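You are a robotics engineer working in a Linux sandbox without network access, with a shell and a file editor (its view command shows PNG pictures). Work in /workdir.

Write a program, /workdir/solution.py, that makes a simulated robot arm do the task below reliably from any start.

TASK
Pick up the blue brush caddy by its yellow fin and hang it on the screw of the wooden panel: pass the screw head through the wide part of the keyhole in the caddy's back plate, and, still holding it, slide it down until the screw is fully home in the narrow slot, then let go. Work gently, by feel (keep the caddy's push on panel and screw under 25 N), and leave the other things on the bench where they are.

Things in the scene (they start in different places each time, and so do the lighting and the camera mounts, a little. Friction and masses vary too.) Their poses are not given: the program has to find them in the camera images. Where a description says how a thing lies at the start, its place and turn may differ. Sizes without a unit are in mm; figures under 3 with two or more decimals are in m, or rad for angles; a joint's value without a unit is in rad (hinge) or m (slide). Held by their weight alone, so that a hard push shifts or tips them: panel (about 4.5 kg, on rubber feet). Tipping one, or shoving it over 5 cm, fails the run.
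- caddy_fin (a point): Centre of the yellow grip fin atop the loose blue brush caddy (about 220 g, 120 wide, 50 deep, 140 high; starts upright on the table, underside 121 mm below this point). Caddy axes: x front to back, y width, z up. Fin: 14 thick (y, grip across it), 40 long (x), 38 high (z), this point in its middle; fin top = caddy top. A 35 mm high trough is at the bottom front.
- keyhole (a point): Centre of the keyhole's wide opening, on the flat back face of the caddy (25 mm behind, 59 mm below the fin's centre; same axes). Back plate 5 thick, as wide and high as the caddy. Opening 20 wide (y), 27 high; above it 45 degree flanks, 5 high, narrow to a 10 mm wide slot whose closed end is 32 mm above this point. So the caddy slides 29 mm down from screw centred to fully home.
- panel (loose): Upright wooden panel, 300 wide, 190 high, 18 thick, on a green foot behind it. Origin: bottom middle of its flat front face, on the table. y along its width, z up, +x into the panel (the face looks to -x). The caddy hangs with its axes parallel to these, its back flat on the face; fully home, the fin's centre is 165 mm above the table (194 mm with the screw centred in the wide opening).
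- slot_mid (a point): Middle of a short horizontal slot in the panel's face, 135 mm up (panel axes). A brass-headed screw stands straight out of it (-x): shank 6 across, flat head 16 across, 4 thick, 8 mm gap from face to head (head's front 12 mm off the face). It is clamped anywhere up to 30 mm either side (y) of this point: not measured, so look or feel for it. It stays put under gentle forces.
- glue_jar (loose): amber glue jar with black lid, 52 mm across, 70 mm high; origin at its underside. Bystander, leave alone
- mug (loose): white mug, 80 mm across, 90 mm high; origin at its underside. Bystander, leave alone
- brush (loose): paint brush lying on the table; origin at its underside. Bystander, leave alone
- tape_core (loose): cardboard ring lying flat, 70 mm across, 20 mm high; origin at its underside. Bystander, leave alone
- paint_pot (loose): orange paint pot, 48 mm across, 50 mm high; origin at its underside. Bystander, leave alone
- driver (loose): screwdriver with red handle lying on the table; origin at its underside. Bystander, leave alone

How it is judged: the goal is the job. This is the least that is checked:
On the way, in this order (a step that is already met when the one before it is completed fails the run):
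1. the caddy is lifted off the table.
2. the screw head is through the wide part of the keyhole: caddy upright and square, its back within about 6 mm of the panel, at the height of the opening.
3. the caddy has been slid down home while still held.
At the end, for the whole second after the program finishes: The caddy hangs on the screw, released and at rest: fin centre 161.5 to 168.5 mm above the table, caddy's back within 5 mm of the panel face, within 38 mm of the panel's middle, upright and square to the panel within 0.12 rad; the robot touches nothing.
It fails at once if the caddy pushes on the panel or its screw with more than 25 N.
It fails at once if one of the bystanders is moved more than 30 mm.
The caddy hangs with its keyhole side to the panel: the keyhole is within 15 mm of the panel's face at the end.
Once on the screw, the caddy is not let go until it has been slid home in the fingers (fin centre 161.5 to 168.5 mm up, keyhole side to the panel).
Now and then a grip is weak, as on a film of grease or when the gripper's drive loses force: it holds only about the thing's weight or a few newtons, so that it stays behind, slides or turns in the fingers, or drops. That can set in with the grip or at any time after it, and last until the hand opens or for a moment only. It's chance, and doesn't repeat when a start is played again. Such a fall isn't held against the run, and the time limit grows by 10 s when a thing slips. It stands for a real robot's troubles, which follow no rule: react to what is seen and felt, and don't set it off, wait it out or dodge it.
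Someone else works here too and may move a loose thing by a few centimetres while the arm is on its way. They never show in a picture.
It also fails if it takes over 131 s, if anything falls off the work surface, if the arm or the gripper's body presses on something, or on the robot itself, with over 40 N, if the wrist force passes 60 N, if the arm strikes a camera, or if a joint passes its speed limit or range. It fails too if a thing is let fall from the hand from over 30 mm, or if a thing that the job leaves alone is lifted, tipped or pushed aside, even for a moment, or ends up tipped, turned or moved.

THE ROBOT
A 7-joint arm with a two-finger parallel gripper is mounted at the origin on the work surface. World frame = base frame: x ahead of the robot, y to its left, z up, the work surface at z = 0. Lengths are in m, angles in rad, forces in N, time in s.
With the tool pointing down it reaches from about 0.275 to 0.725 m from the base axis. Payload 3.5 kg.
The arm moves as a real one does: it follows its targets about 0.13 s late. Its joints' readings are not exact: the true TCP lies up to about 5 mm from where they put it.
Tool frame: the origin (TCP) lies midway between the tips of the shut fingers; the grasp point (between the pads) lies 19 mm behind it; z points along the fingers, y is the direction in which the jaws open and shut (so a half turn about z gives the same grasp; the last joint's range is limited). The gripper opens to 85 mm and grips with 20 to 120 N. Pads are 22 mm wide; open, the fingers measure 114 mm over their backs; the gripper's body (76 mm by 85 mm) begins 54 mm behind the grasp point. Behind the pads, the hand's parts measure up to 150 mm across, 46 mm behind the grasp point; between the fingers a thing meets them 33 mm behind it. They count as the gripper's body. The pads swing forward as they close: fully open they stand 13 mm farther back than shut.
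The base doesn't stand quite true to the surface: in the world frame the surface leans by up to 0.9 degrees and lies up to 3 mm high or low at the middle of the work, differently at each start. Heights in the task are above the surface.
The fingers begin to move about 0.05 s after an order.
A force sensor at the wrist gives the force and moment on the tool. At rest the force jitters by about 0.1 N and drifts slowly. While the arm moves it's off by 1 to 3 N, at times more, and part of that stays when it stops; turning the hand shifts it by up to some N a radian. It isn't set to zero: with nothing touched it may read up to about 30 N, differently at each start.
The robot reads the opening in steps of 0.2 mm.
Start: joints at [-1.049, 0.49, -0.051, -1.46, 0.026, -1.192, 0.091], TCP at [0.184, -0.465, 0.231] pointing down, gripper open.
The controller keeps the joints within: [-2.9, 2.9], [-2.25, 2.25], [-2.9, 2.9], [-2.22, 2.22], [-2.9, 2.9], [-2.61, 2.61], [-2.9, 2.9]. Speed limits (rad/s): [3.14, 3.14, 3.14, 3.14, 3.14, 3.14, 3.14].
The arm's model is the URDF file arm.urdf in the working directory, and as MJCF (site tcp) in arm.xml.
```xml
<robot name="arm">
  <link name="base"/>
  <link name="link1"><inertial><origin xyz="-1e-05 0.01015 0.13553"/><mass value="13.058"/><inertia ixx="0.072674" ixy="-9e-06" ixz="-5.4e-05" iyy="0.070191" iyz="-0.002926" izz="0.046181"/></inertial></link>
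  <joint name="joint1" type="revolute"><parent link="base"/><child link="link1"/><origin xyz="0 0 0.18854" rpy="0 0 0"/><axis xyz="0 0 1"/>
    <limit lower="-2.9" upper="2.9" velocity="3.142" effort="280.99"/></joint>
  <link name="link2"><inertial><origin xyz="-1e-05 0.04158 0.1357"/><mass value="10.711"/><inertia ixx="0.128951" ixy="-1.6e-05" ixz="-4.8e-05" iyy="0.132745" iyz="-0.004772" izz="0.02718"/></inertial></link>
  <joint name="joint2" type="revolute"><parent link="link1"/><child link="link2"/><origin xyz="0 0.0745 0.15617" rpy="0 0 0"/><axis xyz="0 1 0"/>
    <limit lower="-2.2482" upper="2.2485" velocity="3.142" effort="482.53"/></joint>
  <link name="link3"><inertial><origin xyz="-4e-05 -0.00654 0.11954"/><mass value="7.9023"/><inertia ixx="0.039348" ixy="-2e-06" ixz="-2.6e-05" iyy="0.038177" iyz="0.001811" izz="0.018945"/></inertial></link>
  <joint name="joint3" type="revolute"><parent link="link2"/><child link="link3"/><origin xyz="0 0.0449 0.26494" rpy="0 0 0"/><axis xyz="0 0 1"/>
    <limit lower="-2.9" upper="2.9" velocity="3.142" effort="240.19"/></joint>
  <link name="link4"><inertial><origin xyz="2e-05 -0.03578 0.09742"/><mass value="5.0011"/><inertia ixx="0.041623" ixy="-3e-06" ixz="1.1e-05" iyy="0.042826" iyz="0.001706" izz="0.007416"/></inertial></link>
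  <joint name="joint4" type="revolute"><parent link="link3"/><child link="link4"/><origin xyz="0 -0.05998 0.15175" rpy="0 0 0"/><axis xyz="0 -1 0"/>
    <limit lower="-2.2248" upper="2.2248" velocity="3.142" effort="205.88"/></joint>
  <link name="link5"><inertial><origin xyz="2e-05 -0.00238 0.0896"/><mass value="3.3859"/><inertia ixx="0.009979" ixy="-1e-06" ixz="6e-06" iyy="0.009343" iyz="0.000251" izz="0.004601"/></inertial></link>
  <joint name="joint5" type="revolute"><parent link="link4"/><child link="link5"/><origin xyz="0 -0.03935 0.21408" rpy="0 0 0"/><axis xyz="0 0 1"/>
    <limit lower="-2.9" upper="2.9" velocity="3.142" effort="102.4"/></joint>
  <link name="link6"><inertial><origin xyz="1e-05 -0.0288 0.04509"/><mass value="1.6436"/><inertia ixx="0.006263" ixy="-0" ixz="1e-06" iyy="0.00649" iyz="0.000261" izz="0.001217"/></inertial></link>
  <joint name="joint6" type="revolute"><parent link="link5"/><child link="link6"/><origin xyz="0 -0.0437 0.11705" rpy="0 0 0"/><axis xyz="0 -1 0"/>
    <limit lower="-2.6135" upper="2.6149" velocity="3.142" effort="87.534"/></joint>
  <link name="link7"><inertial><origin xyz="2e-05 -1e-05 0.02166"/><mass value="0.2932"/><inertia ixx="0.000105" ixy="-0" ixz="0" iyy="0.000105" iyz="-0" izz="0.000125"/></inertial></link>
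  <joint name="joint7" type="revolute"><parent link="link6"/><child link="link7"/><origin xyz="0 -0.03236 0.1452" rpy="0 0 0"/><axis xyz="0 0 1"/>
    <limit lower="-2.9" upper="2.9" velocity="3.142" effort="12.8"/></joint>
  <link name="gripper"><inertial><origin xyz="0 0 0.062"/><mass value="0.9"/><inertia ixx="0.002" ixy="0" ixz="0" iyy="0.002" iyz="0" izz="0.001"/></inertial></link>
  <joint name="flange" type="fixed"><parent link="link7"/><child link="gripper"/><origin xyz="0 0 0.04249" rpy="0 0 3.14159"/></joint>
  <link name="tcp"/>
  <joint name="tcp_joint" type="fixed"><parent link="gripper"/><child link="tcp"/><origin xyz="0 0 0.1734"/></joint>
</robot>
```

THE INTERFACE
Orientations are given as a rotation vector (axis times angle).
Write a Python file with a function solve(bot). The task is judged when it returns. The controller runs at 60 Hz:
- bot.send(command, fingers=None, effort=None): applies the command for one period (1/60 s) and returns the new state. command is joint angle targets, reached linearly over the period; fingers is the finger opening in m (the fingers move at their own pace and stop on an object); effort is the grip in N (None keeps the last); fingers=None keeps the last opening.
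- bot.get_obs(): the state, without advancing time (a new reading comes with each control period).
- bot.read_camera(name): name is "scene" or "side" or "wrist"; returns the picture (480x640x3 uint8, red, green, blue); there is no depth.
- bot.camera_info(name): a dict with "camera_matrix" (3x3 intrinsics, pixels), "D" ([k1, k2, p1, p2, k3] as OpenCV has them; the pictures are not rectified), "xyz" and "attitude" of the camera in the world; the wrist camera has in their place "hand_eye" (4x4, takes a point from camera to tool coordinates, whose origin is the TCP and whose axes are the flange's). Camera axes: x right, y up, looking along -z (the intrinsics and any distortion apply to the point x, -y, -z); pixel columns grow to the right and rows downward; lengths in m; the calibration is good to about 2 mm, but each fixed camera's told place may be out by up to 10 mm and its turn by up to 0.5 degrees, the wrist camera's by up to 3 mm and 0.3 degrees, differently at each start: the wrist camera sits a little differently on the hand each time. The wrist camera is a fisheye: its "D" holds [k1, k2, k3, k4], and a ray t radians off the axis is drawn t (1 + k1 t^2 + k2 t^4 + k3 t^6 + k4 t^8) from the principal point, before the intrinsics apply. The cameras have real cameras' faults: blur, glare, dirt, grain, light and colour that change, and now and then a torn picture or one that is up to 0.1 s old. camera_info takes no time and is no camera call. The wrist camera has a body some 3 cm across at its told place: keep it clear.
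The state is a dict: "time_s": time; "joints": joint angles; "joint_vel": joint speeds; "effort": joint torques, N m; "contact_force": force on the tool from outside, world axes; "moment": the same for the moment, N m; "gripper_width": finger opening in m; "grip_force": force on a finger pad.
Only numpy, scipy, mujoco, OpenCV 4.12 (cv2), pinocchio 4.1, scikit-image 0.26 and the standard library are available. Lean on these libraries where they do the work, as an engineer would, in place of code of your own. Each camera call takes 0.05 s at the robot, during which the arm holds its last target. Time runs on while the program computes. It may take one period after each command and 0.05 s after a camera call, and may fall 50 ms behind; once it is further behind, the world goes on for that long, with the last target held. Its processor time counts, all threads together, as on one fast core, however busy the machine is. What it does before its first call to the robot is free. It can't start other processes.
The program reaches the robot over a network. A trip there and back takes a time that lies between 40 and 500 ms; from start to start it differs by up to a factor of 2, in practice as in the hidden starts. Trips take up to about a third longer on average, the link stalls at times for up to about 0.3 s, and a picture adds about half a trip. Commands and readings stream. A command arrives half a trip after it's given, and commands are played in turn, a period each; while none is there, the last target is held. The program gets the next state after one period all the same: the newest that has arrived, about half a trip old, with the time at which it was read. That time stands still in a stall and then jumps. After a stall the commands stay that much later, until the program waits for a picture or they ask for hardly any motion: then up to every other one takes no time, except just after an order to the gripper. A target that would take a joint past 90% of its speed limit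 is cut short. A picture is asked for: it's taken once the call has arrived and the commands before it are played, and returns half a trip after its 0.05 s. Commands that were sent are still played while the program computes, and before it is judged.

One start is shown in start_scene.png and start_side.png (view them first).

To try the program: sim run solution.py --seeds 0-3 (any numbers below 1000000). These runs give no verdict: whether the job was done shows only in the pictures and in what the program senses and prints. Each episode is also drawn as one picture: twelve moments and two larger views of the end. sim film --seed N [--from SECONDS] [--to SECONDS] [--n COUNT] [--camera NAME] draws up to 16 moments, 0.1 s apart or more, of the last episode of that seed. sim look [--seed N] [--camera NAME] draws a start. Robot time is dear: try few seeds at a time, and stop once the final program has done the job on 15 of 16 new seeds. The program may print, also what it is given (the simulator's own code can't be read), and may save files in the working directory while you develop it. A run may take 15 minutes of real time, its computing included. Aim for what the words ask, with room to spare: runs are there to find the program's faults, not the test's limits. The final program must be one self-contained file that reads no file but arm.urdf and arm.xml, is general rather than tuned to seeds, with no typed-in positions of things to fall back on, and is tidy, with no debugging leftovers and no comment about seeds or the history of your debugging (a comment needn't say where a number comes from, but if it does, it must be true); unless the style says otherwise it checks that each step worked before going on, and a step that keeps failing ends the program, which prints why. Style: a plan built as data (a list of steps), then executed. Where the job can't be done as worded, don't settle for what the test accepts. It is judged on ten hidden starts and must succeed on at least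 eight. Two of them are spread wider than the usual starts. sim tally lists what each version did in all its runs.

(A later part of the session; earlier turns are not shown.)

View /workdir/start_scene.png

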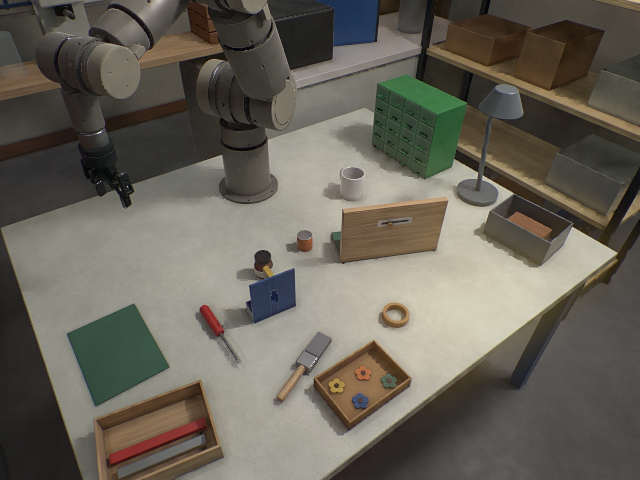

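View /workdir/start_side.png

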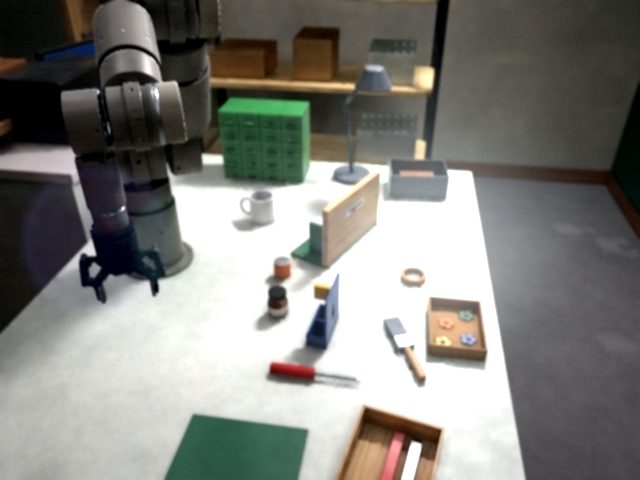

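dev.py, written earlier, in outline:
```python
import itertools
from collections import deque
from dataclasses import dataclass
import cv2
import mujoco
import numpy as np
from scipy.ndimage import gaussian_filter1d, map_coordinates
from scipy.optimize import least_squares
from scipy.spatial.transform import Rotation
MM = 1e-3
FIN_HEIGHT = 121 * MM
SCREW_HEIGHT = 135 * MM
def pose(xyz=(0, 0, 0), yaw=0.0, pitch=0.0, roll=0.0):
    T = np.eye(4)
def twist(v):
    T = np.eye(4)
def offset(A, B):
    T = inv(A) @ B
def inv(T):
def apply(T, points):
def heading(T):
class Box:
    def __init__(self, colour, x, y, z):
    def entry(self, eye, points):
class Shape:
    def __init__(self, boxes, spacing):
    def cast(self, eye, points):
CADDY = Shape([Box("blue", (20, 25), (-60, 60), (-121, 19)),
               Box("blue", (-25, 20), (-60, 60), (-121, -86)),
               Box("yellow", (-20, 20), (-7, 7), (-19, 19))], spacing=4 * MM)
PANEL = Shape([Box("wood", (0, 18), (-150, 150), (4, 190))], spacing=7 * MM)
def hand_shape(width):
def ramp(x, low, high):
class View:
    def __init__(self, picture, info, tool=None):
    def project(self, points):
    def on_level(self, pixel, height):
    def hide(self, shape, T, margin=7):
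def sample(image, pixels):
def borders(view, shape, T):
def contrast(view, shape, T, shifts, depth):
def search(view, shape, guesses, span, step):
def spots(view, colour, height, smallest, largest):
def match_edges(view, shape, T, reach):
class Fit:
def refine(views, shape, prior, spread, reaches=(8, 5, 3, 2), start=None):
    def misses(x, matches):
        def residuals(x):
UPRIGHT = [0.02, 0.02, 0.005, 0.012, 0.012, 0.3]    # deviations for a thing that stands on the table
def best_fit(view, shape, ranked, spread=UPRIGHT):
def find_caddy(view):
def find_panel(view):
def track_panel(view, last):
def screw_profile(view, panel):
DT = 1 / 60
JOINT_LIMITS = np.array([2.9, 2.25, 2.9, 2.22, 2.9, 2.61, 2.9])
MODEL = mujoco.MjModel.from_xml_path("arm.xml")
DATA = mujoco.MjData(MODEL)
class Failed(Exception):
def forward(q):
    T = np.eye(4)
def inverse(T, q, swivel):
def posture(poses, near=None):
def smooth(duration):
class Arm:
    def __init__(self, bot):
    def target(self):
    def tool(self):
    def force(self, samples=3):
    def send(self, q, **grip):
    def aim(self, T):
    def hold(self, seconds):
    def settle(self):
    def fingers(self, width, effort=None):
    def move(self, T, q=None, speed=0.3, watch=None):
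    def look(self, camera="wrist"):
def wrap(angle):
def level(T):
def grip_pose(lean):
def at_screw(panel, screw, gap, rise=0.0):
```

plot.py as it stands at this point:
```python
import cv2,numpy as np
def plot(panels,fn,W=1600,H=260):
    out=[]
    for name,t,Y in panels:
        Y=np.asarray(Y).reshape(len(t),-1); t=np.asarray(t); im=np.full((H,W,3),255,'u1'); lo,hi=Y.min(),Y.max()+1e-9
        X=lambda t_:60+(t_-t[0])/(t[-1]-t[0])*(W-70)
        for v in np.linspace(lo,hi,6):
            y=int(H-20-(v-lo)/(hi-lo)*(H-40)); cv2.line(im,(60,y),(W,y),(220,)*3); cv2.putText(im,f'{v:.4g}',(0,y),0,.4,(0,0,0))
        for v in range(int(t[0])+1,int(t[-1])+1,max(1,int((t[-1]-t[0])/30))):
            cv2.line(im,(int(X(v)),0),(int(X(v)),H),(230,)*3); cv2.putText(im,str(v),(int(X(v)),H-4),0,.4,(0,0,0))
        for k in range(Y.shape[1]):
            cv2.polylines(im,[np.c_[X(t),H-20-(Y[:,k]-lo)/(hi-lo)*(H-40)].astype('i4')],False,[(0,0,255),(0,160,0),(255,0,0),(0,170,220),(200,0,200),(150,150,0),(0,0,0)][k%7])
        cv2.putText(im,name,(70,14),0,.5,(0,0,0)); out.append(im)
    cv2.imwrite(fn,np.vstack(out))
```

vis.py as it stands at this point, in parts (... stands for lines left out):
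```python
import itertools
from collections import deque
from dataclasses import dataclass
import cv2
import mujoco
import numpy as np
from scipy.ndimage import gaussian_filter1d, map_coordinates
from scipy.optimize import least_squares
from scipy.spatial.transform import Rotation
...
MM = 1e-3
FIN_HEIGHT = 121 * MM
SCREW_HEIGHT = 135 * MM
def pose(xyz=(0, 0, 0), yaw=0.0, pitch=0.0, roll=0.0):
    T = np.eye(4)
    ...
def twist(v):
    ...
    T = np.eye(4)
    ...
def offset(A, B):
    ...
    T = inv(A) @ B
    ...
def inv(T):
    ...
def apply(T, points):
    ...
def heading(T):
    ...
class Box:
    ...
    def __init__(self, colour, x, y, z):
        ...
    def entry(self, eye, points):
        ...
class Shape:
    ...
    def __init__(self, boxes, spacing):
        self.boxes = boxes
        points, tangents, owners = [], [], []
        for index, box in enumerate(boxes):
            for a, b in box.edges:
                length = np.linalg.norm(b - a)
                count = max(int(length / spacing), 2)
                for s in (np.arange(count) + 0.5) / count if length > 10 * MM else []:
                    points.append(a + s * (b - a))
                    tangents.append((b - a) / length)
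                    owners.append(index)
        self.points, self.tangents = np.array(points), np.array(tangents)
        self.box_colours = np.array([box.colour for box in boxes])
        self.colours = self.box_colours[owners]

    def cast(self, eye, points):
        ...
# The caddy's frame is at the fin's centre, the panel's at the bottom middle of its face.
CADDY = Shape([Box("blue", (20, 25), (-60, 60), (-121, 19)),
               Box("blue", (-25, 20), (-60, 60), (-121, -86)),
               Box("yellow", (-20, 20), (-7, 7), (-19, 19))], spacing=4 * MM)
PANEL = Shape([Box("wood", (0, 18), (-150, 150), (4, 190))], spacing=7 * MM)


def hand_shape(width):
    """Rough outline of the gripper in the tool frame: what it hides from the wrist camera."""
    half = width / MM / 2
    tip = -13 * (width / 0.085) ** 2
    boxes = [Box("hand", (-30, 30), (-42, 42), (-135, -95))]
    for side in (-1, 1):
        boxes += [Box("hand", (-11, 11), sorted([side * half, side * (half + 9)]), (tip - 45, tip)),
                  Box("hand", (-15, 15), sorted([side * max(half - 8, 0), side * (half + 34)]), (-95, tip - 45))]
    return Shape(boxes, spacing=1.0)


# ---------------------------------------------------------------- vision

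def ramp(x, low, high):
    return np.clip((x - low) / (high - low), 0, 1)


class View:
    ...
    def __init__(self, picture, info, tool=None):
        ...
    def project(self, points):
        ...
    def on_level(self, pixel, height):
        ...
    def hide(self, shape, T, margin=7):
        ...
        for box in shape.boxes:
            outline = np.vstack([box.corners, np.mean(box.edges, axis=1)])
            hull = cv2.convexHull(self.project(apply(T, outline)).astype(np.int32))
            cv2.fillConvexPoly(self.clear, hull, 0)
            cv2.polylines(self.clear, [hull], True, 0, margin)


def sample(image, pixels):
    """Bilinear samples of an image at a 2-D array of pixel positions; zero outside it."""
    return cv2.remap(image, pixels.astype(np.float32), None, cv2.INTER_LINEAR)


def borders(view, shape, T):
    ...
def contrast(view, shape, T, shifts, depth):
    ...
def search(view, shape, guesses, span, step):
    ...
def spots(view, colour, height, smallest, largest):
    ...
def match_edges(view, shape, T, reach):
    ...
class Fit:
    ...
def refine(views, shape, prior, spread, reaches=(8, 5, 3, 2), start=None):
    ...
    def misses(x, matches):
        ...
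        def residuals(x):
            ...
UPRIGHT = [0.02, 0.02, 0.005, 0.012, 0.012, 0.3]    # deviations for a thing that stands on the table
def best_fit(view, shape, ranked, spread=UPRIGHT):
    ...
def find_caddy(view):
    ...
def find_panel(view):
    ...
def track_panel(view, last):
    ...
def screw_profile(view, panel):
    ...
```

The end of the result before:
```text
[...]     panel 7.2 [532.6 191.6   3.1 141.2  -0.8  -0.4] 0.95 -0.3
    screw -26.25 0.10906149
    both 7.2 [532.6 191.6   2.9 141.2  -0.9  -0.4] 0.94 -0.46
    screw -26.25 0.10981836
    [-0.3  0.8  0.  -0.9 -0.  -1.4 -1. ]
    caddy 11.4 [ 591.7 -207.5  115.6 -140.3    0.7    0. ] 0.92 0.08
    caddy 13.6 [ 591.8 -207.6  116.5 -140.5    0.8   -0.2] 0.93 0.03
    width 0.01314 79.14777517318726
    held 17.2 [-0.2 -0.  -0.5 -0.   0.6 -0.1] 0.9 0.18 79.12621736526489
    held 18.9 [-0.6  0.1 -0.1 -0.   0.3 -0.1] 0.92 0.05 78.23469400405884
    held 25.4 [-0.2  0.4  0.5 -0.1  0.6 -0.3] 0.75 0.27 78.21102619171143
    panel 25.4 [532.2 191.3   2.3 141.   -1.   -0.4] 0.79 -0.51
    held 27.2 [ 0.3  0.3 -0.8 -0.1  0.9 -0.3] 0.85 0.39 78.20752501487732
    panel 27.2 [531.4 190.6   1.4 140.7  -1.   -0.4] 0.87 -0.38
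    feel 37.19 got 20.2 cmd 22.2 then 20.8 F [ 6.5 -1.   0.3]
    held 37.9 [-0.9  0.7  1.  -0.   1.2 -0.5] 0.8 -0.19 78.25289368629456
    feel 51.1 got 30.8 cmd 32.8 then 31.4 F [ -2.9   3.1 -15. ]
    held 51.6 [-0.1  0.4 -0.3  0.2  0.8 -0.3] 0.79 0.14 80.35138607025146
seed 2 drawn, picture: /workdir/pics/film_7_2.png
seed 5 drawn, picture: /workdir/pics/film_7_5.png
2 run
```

```bash
cd /workdir; cat > an.py <<'E'
import pickle,sys
from dev import *
from plot import plot
def load(f): return pickle.load(open(f,'rb'))
def curves(f,t0=0,t1=999):
    pics,log=load(f); log=[l for l in log if t0<=l[1]['time_s']<=t1]
    t=[o['time_s'] for q,o in log]; T=forward(log[-1][0]); R=T[:3,:3]@np.diag([-1,1,-1])
    F=np.array([o['contact_force'] for q,o in log])@R; Mo=np.array([o['moment'] for q,o in log])@R
    p=np.array([forward(o['joints'])[:3,3] for q,o in log])@R*1e3; c=np.array([forward(q)[:3,3] for q,o in log])@R*1e3
    return [('F',t,F-F[0]),('M',t,Mo-Mo[0]),('p',t,np.c_[p-c[0],c-c[0]]),('grip',t,[[o['grip_force'],o['gripper_width']*1e3] for q,o in log])]
def sheet(f,fn,hide=True,sel=None):
    pics,log=load(f); I=[]
    for k,p in enumerate(pics):
        if sel is not None and k not in sel: continue
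        o=p.get('o',log[-1][1]); v=View(p['im'],p['info'],forward(o['joints']))
        im=np.clip(v.rgb[:,:,::-1]*170,0,255).astype('u1')
        if v.fisheye and hide:
            v.hide(hand_shape(o['gripper_width']),v.tool); im[cv2.Canny(v.clear*255,10,20)>0]=(0,255,0)
        cv2.putText(im,f"{k} {o['time_s']:.1f}",(8,22),0,.7,(0,0,255),2); I.append(im)
    while len(I)%3: I.append(I[0]*0)
    cv2.imwrite(fn,np.vstack([np.hstack(I[i:i+3]) for i in range(0,len(I),3)]))
E
python -c "
from an import *
f='d/r_214539460_3329.pkl'
sheet(f,'m0.png'); plot(curves(f,30,57)[:3]+curves('d/r_214539446_19045.pkl',28,57)[:3],'m1.png')"
```

View /workdir/m0.png

View /workdir/m1.png

View /workdir/pics/film_7_2.png

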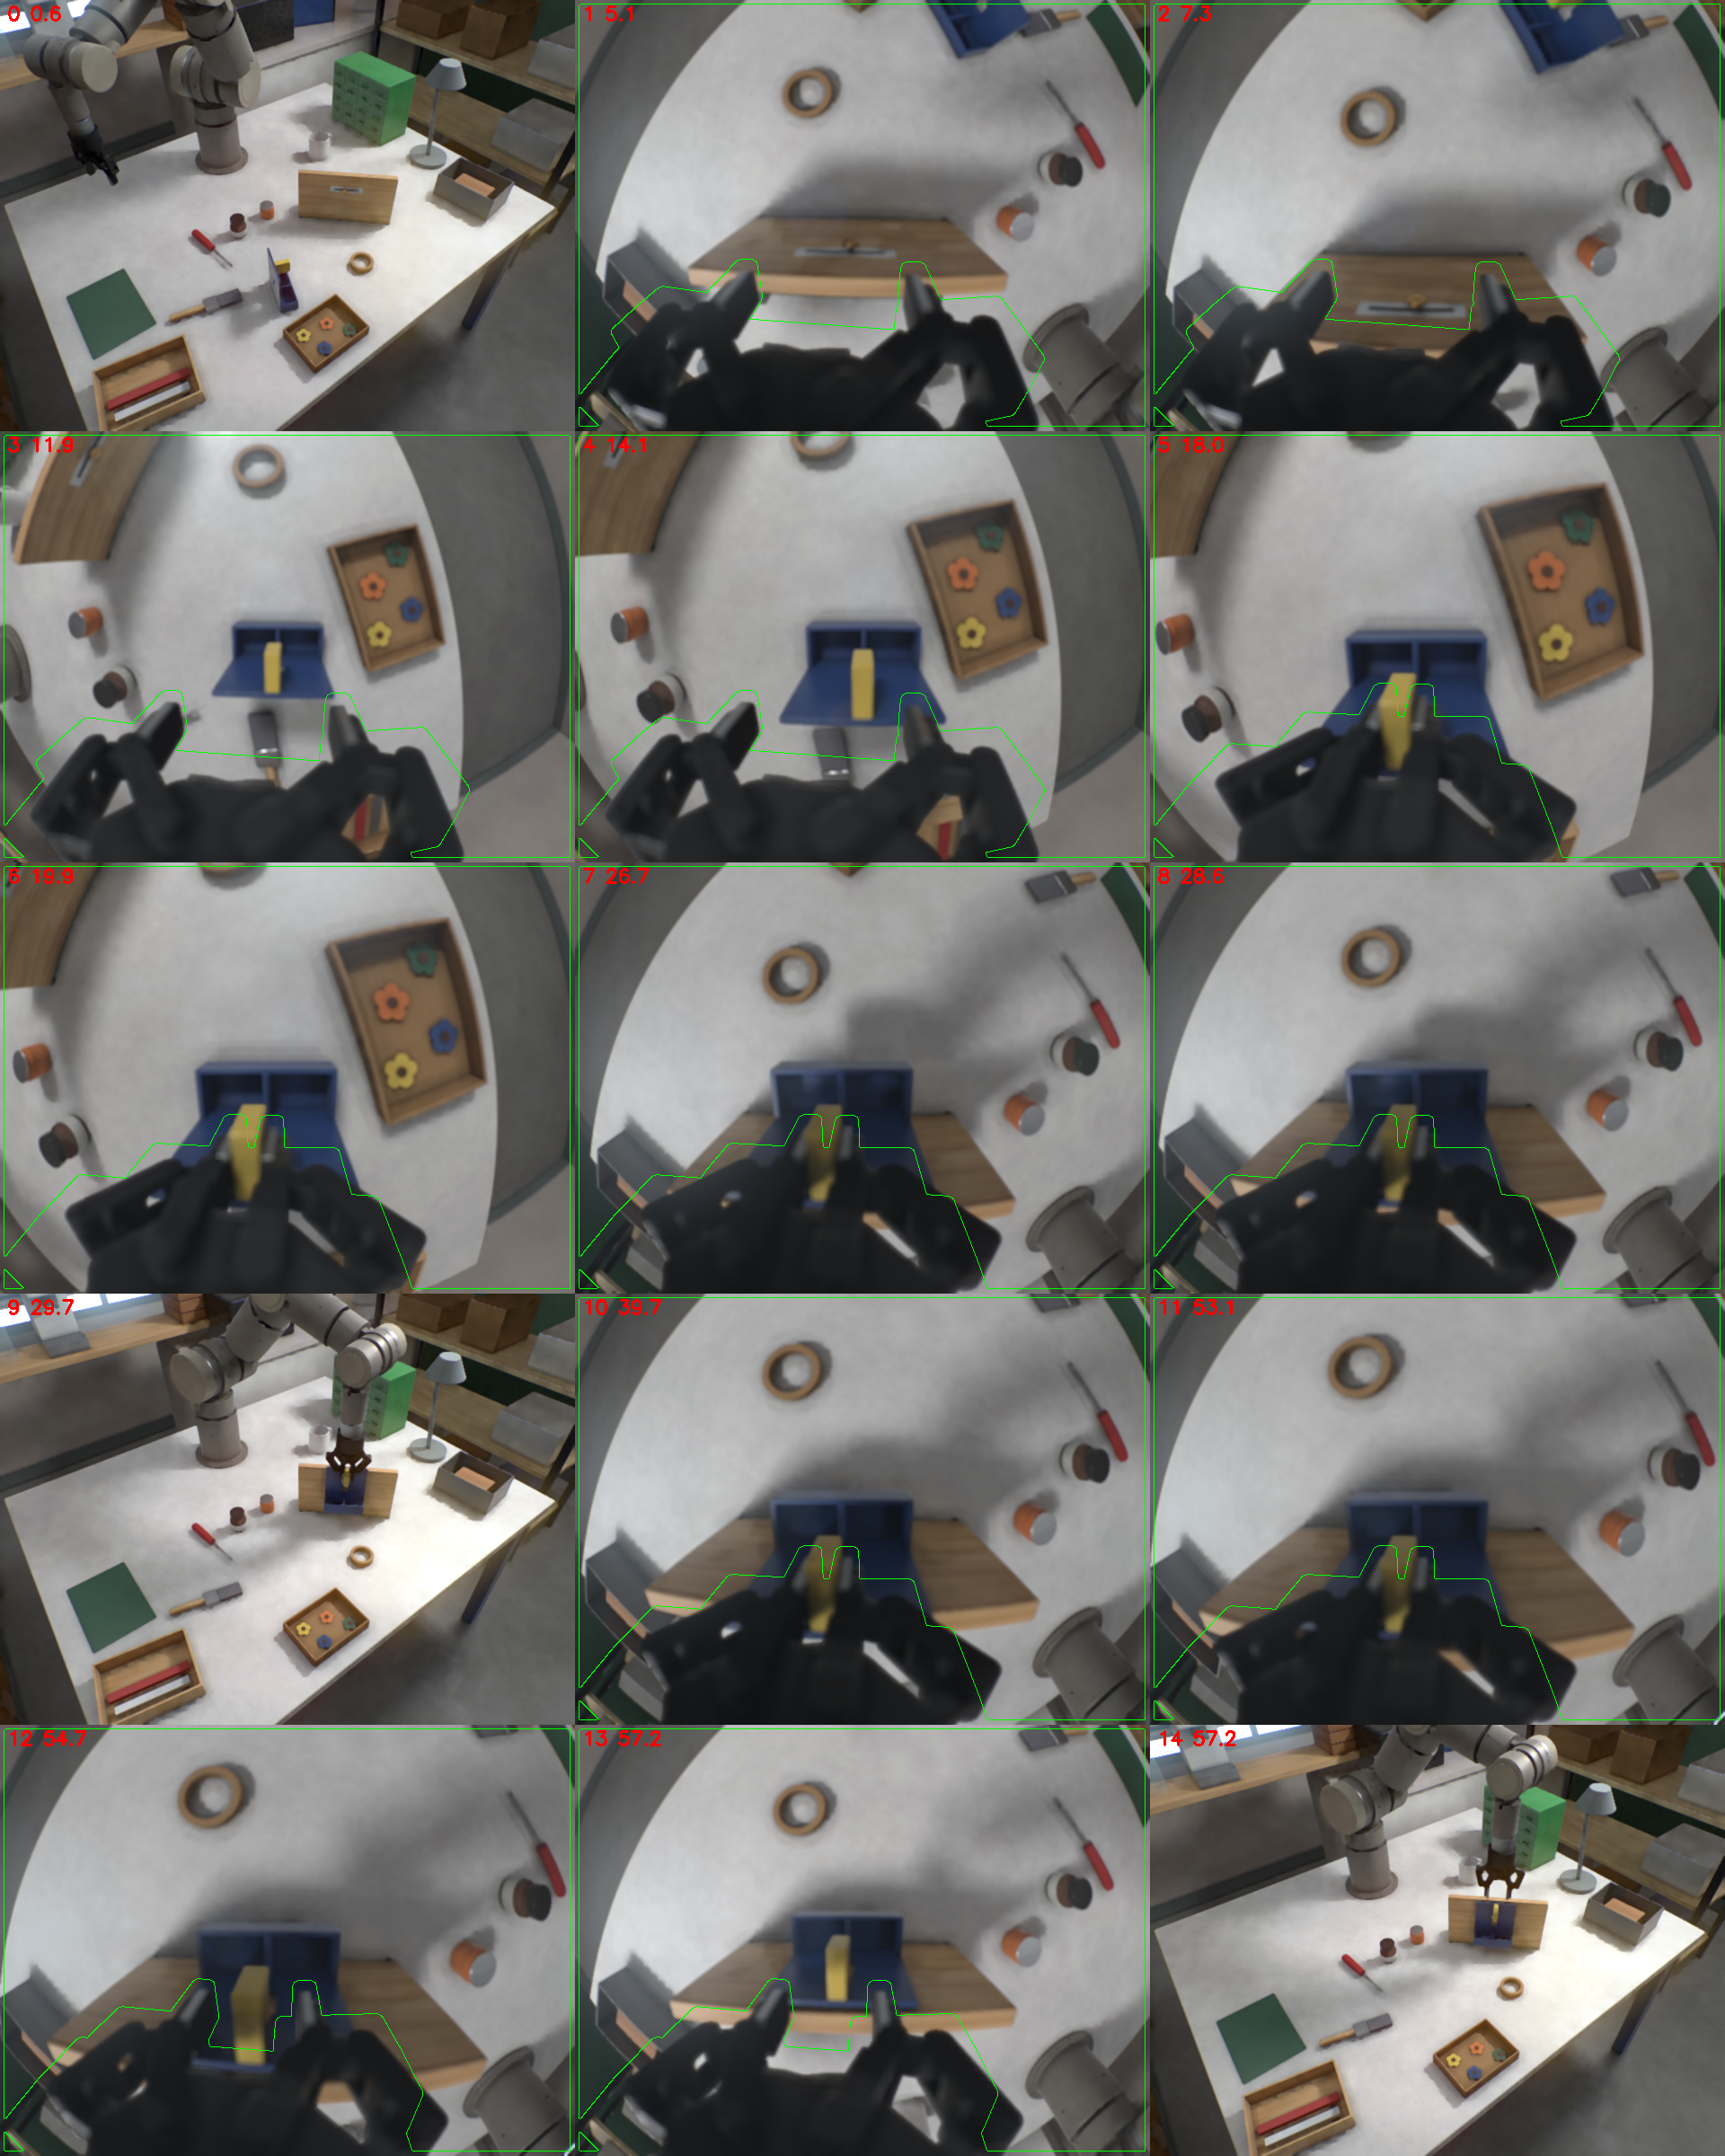

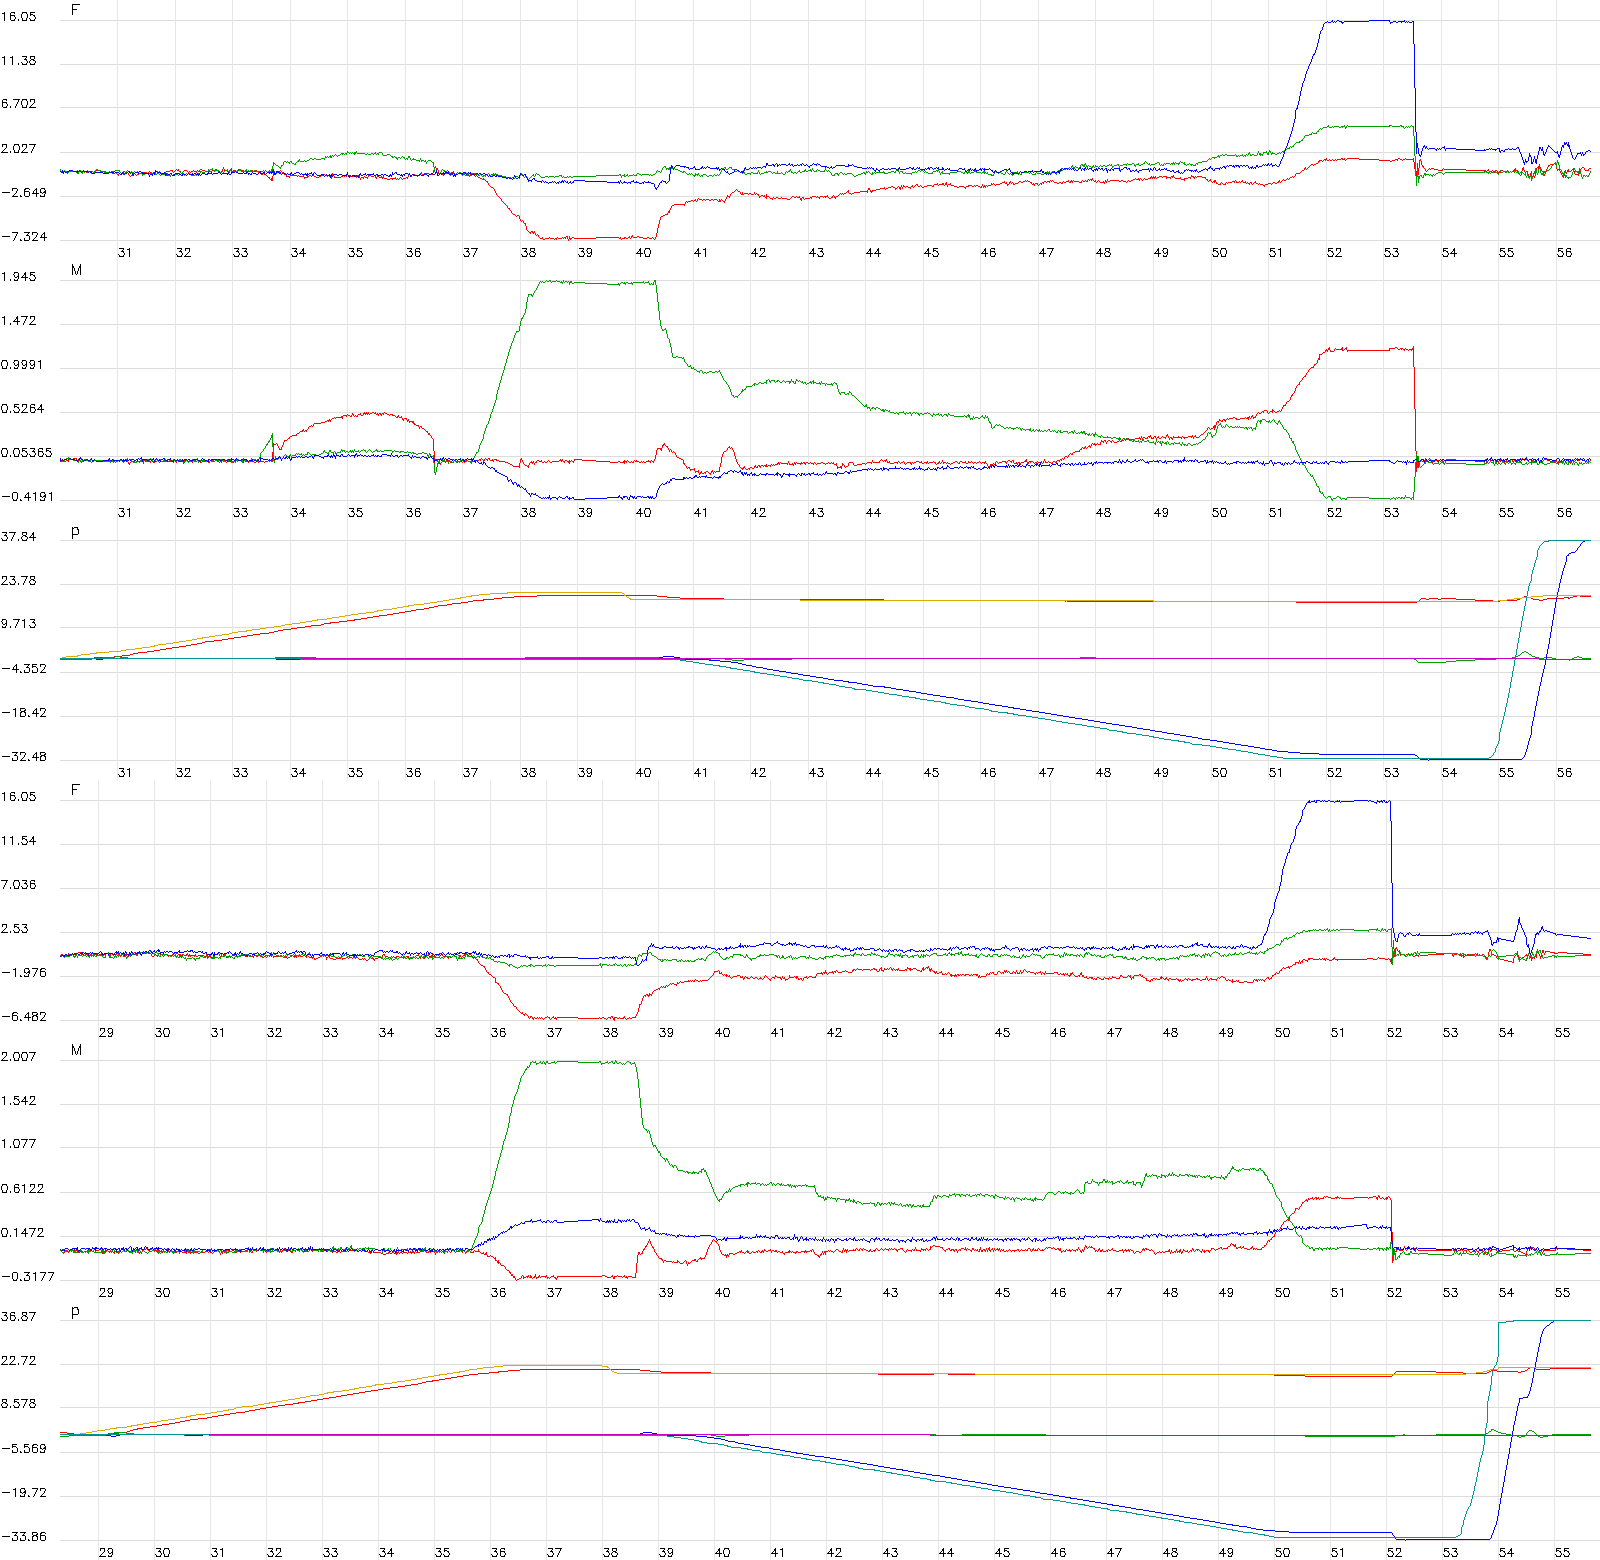

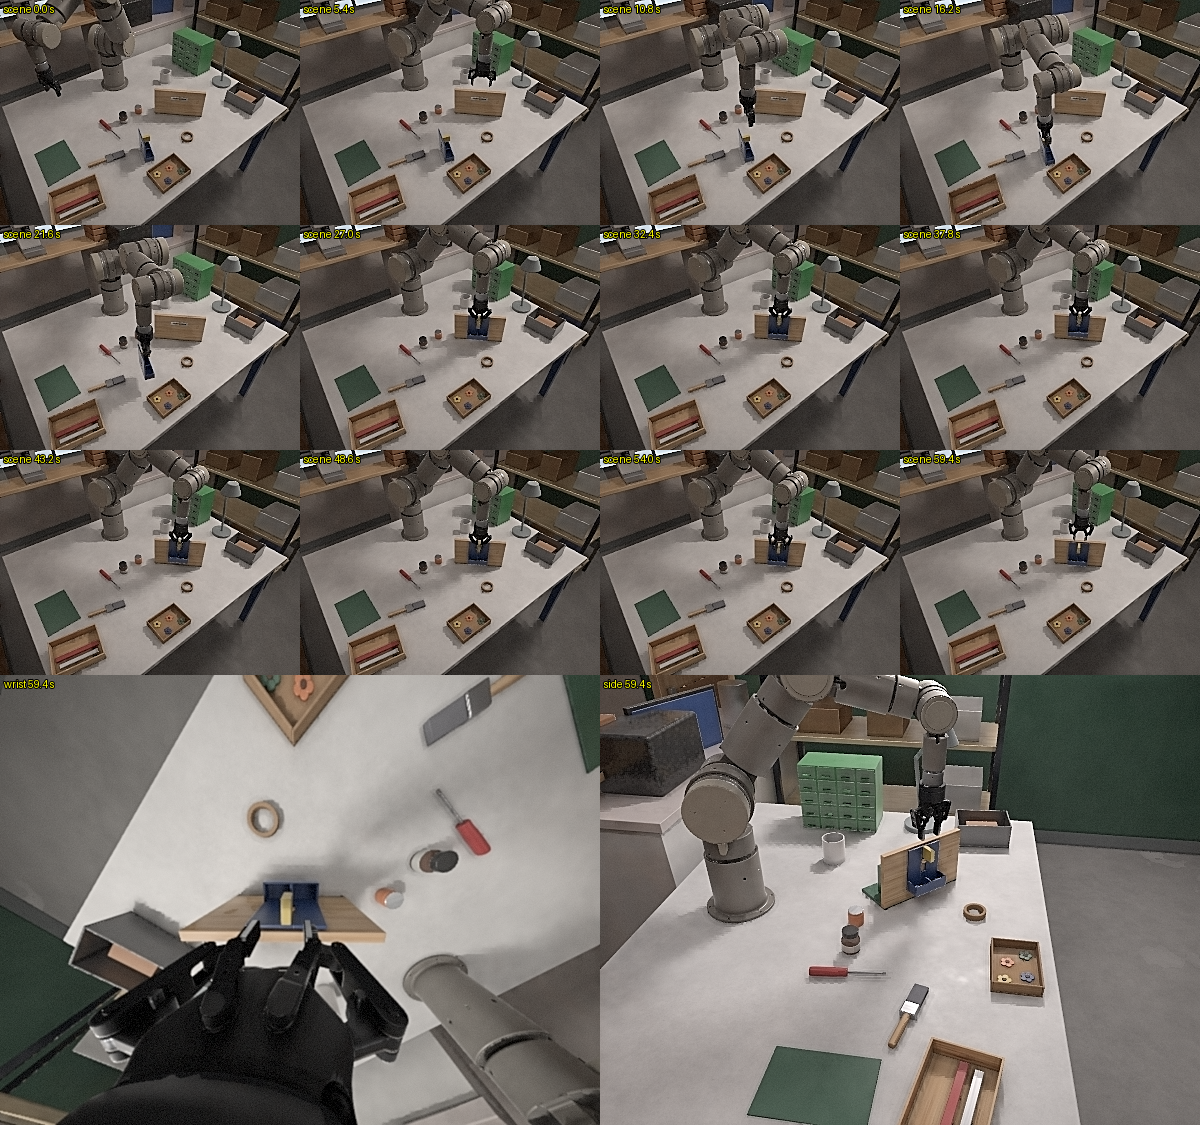

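```bash
cd /workdir; python - <<'E'
s=open('vis.py').read()
a=s.index('def hand_shape'); b=s.index('# ---------------------------------------------------------------- vision')
s=s[:a]+'''def hand_parts(width):
    """Corners of the convex parts of the gripper that the wrist camera sees, in the tool frame."""
    half = width / MM / 2
    tip = -13 * (width / 0.085) ** 2
    pad = [(half + 1, tip), (half + 8, tip), (half + 1, tip - 45), (half + 14, tip - 45)]
    links = [(max(half - 10, 2), tip - 45), (half + 20, tip - 45), (60 + 0.35 * half, -92 + 0.7 * half),
             (60, -105), (2, -105)]
    parts = [[(x, side * y, z) for x in (-11, 11) for y, z in outline] for outline in (pad, links) for side in (-1, 1)]
    return [np.array(part) * MM for part in parts] + [Box("hand", (-27, 27), (-42, 42), (-135, -97)).corners]


'''+s[b:]
a=s.index('    def hide('); b=s.index('def sample')
s=s[:a]+'''    def hide(self, parts, T):
        """Mark what lies behind convex parts, given by their corners in the frame T, as hidden."""
        for corners in parts:
            outline = (corners[:, None] + corners[None]).reshape(-1, 3) / 2
            hull = cv2.convexHull(self.project(apply(T, outline)).astype(np.int32))
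            cv2.fillConvexPoly(self.clear, hull, 0)
            cv2.polylines(self.clear, [hull], True, 0, 5)


'''+s[b:]
s=s.replace("        self.boxes = boxes\n","        self.boxes, self.parts = boxes, [box.corners for box in boxes]\n")
open('vis.py','w').write(s)
E
sed -i 's/hand_shape/hand_parts/' mot.py an.py t1.py; cat vis.py mot.py task0.py rec.py > dev.py
cat > t3.py <<'E'
from an import *
np.set_printoptions(precision=1,suppress=True)
show=lambda T: np.r_[T[:3,3]*1e3,np.degrees(Rotation.from_matrix(T[:3,:3]).as_euler('ZYX')[::-1])]
def over(v,items):
    im=cv2.resize(np.clip(np.sqrt(v.rgb[190:,:,::-1].clip(0))*200,0,255).astype('u1'),None,fx=1.5,fy=1.5,interpolation=cv2.INTER_CUBIC)
    im[cv2.Canny(cv2.resize(v.clear[190:]*255,None,fx=1.5,fy=1.5),10,20)>0]=(0,255,0)
    for pts,f in items:
        for p in pts: cv2.circle(im,tuple(((p-[0,190]+.5)*1.5).astype(int)),0,(0,255,255),-1)
        for p in f: cv2.circle(im,tuple(((p-[0,190]+.5)*1.5).astype(int)),1,(0,0,255),-1)
    return im
def item(v,sh,T):
    k,_=borders(v,sh,T); return v.project(apply(T,sh.points[k])),match_edges(v,sh,T,2)[1]
def mk(p):
    v=View(p['im'],p['info'],forward(p['o']['joints'])); v.hide(hand_parts(p['o']['gripper_width']),v.tool); return v
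if __name__=='__main__':
  cols=[]
  for f in sys.argv[1:]:
    pics,log=load(f); P0=find_panel(View(pics[0]['im'],pics[0]['info'])).pose
    V=[mk(pics[i]) for i in (1,2)]; ref=refine(V,PANEL,level(P0),UPRIGHT,(10,6,3,2,2)); print(f,show(ref.pose),ref.support,ref.swell)
    ims=[over(v,[item(v,PANEL,ref.pose)]) for v in V[1:]]
    for v in V: p=refine([v],PANEL,ref.pose,UPRIGHT); print(' single',show(inv(ref.pose)@p.pose),p.support,p.swell)
    for i in (7,8,10,11):
        v=mk(pics[i]); c=refine([v],CADDY,v.tool@inv(grip_pose(0)),[.004,.003,.004,.005,.05,.005]); it=item(v,CADDY,c.pose); v.hide(CADDY.parts,c.pose)
        p=refine([v],PANEL,ref.pose,[.01,.01,.002,.003,.003,.1]); print(i,show(inv(ref.pose)@p.pose),round(p.support,2),round(p.swell,2),'held',show(grip_pose(0)@inv(v.tool)@c.pose),round(c.support,2))
        if i!=11: ims.append(over(v,[it,item(v,PANEL,p.pose)]))
    cols.append(np.vstack(ims))
  cv2.imwrite('m.png',np.hstack(cols))
E
python t3.py d/r_*.pkl
```

View /workdir/m.png

```text
d/r_214539446_19045.pkl [532.4 191.8   2.5  -0.4  -1.  141.2] 0.9368932038834952 -0.33155753685980593
 single [ 0.   0.1  0.4 -0.1 -0.1 -0.1] 0.9761904761904762 -0.38511666731773
 single [ 0.1 -0.2 -0.1  0.2 -0.2  0. ] 0.925 -0.25615436893890464
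7 [ 0.   0.6 -0.5 -0.  -0.  -0.2] 0.8 -0.4 held [-0.2  0.3  0.5 -0.3  0.6 -0.1] 0.75
8 [-0.1  1.6 -1.  -0.   0.  -0.5] 0.9 -0.41 held [ 0.4  0.2 -0.8 -0.2  0.9 -0. ] 0.83
10 [-0.1  0.7 -1.  -0.   0.1 -0.2] 0.92 -0.19 held [-0.6  0.5  0.6 -0.3  1.2  0. ] 0.76
11 [-0.2  1.3 -0.8 -0.   0.1 -0.3] 0.96 -0.17 held [-2.1  0.5  1.5 -0.2 -4.1 -0. ] 0.57
d/r_214539460_3329.pkl [555.7 137.8   4.5  -0.2  -0.6 134.6] 0.8840579710144928 -0.9398855721335491
 single [ 0.3 -0.3 -0.8  0.  -0.   0.1] 0.8650793650793651 -0.7163945842154612
 single [ 1.1  0.1  0.8 -0.  -0.  -0.1] 0.9493670886075949 0.025538216757837177
7 [ 1.5 -3.6 -1.  -0.   0.   1.2] 0.96 0.25 held [ 1.   0.1 -2.3 -0.1  0.8 -0. ] 0.96
8 [ 1.1 -1.  -2.  -0.   0.   0.4] 0.85 -0.09 held [ 1.1  0.1 -2.4 -0.1  0.9 -0.1] 0.92
10 [ 0.8 -1.3 -1.5 -0.   0.   0.3] 0.9 -0.24 held [ 1.8 -0.1 -3.8 -0.   1.5 -0.3] 0.89
11 [ 0.7 -2.3 -1.9  0.   0.   0.5] 0.9 -0.07 held [ 1.4  0.  -3.4  0.   0.9  0.1] 0.87
```

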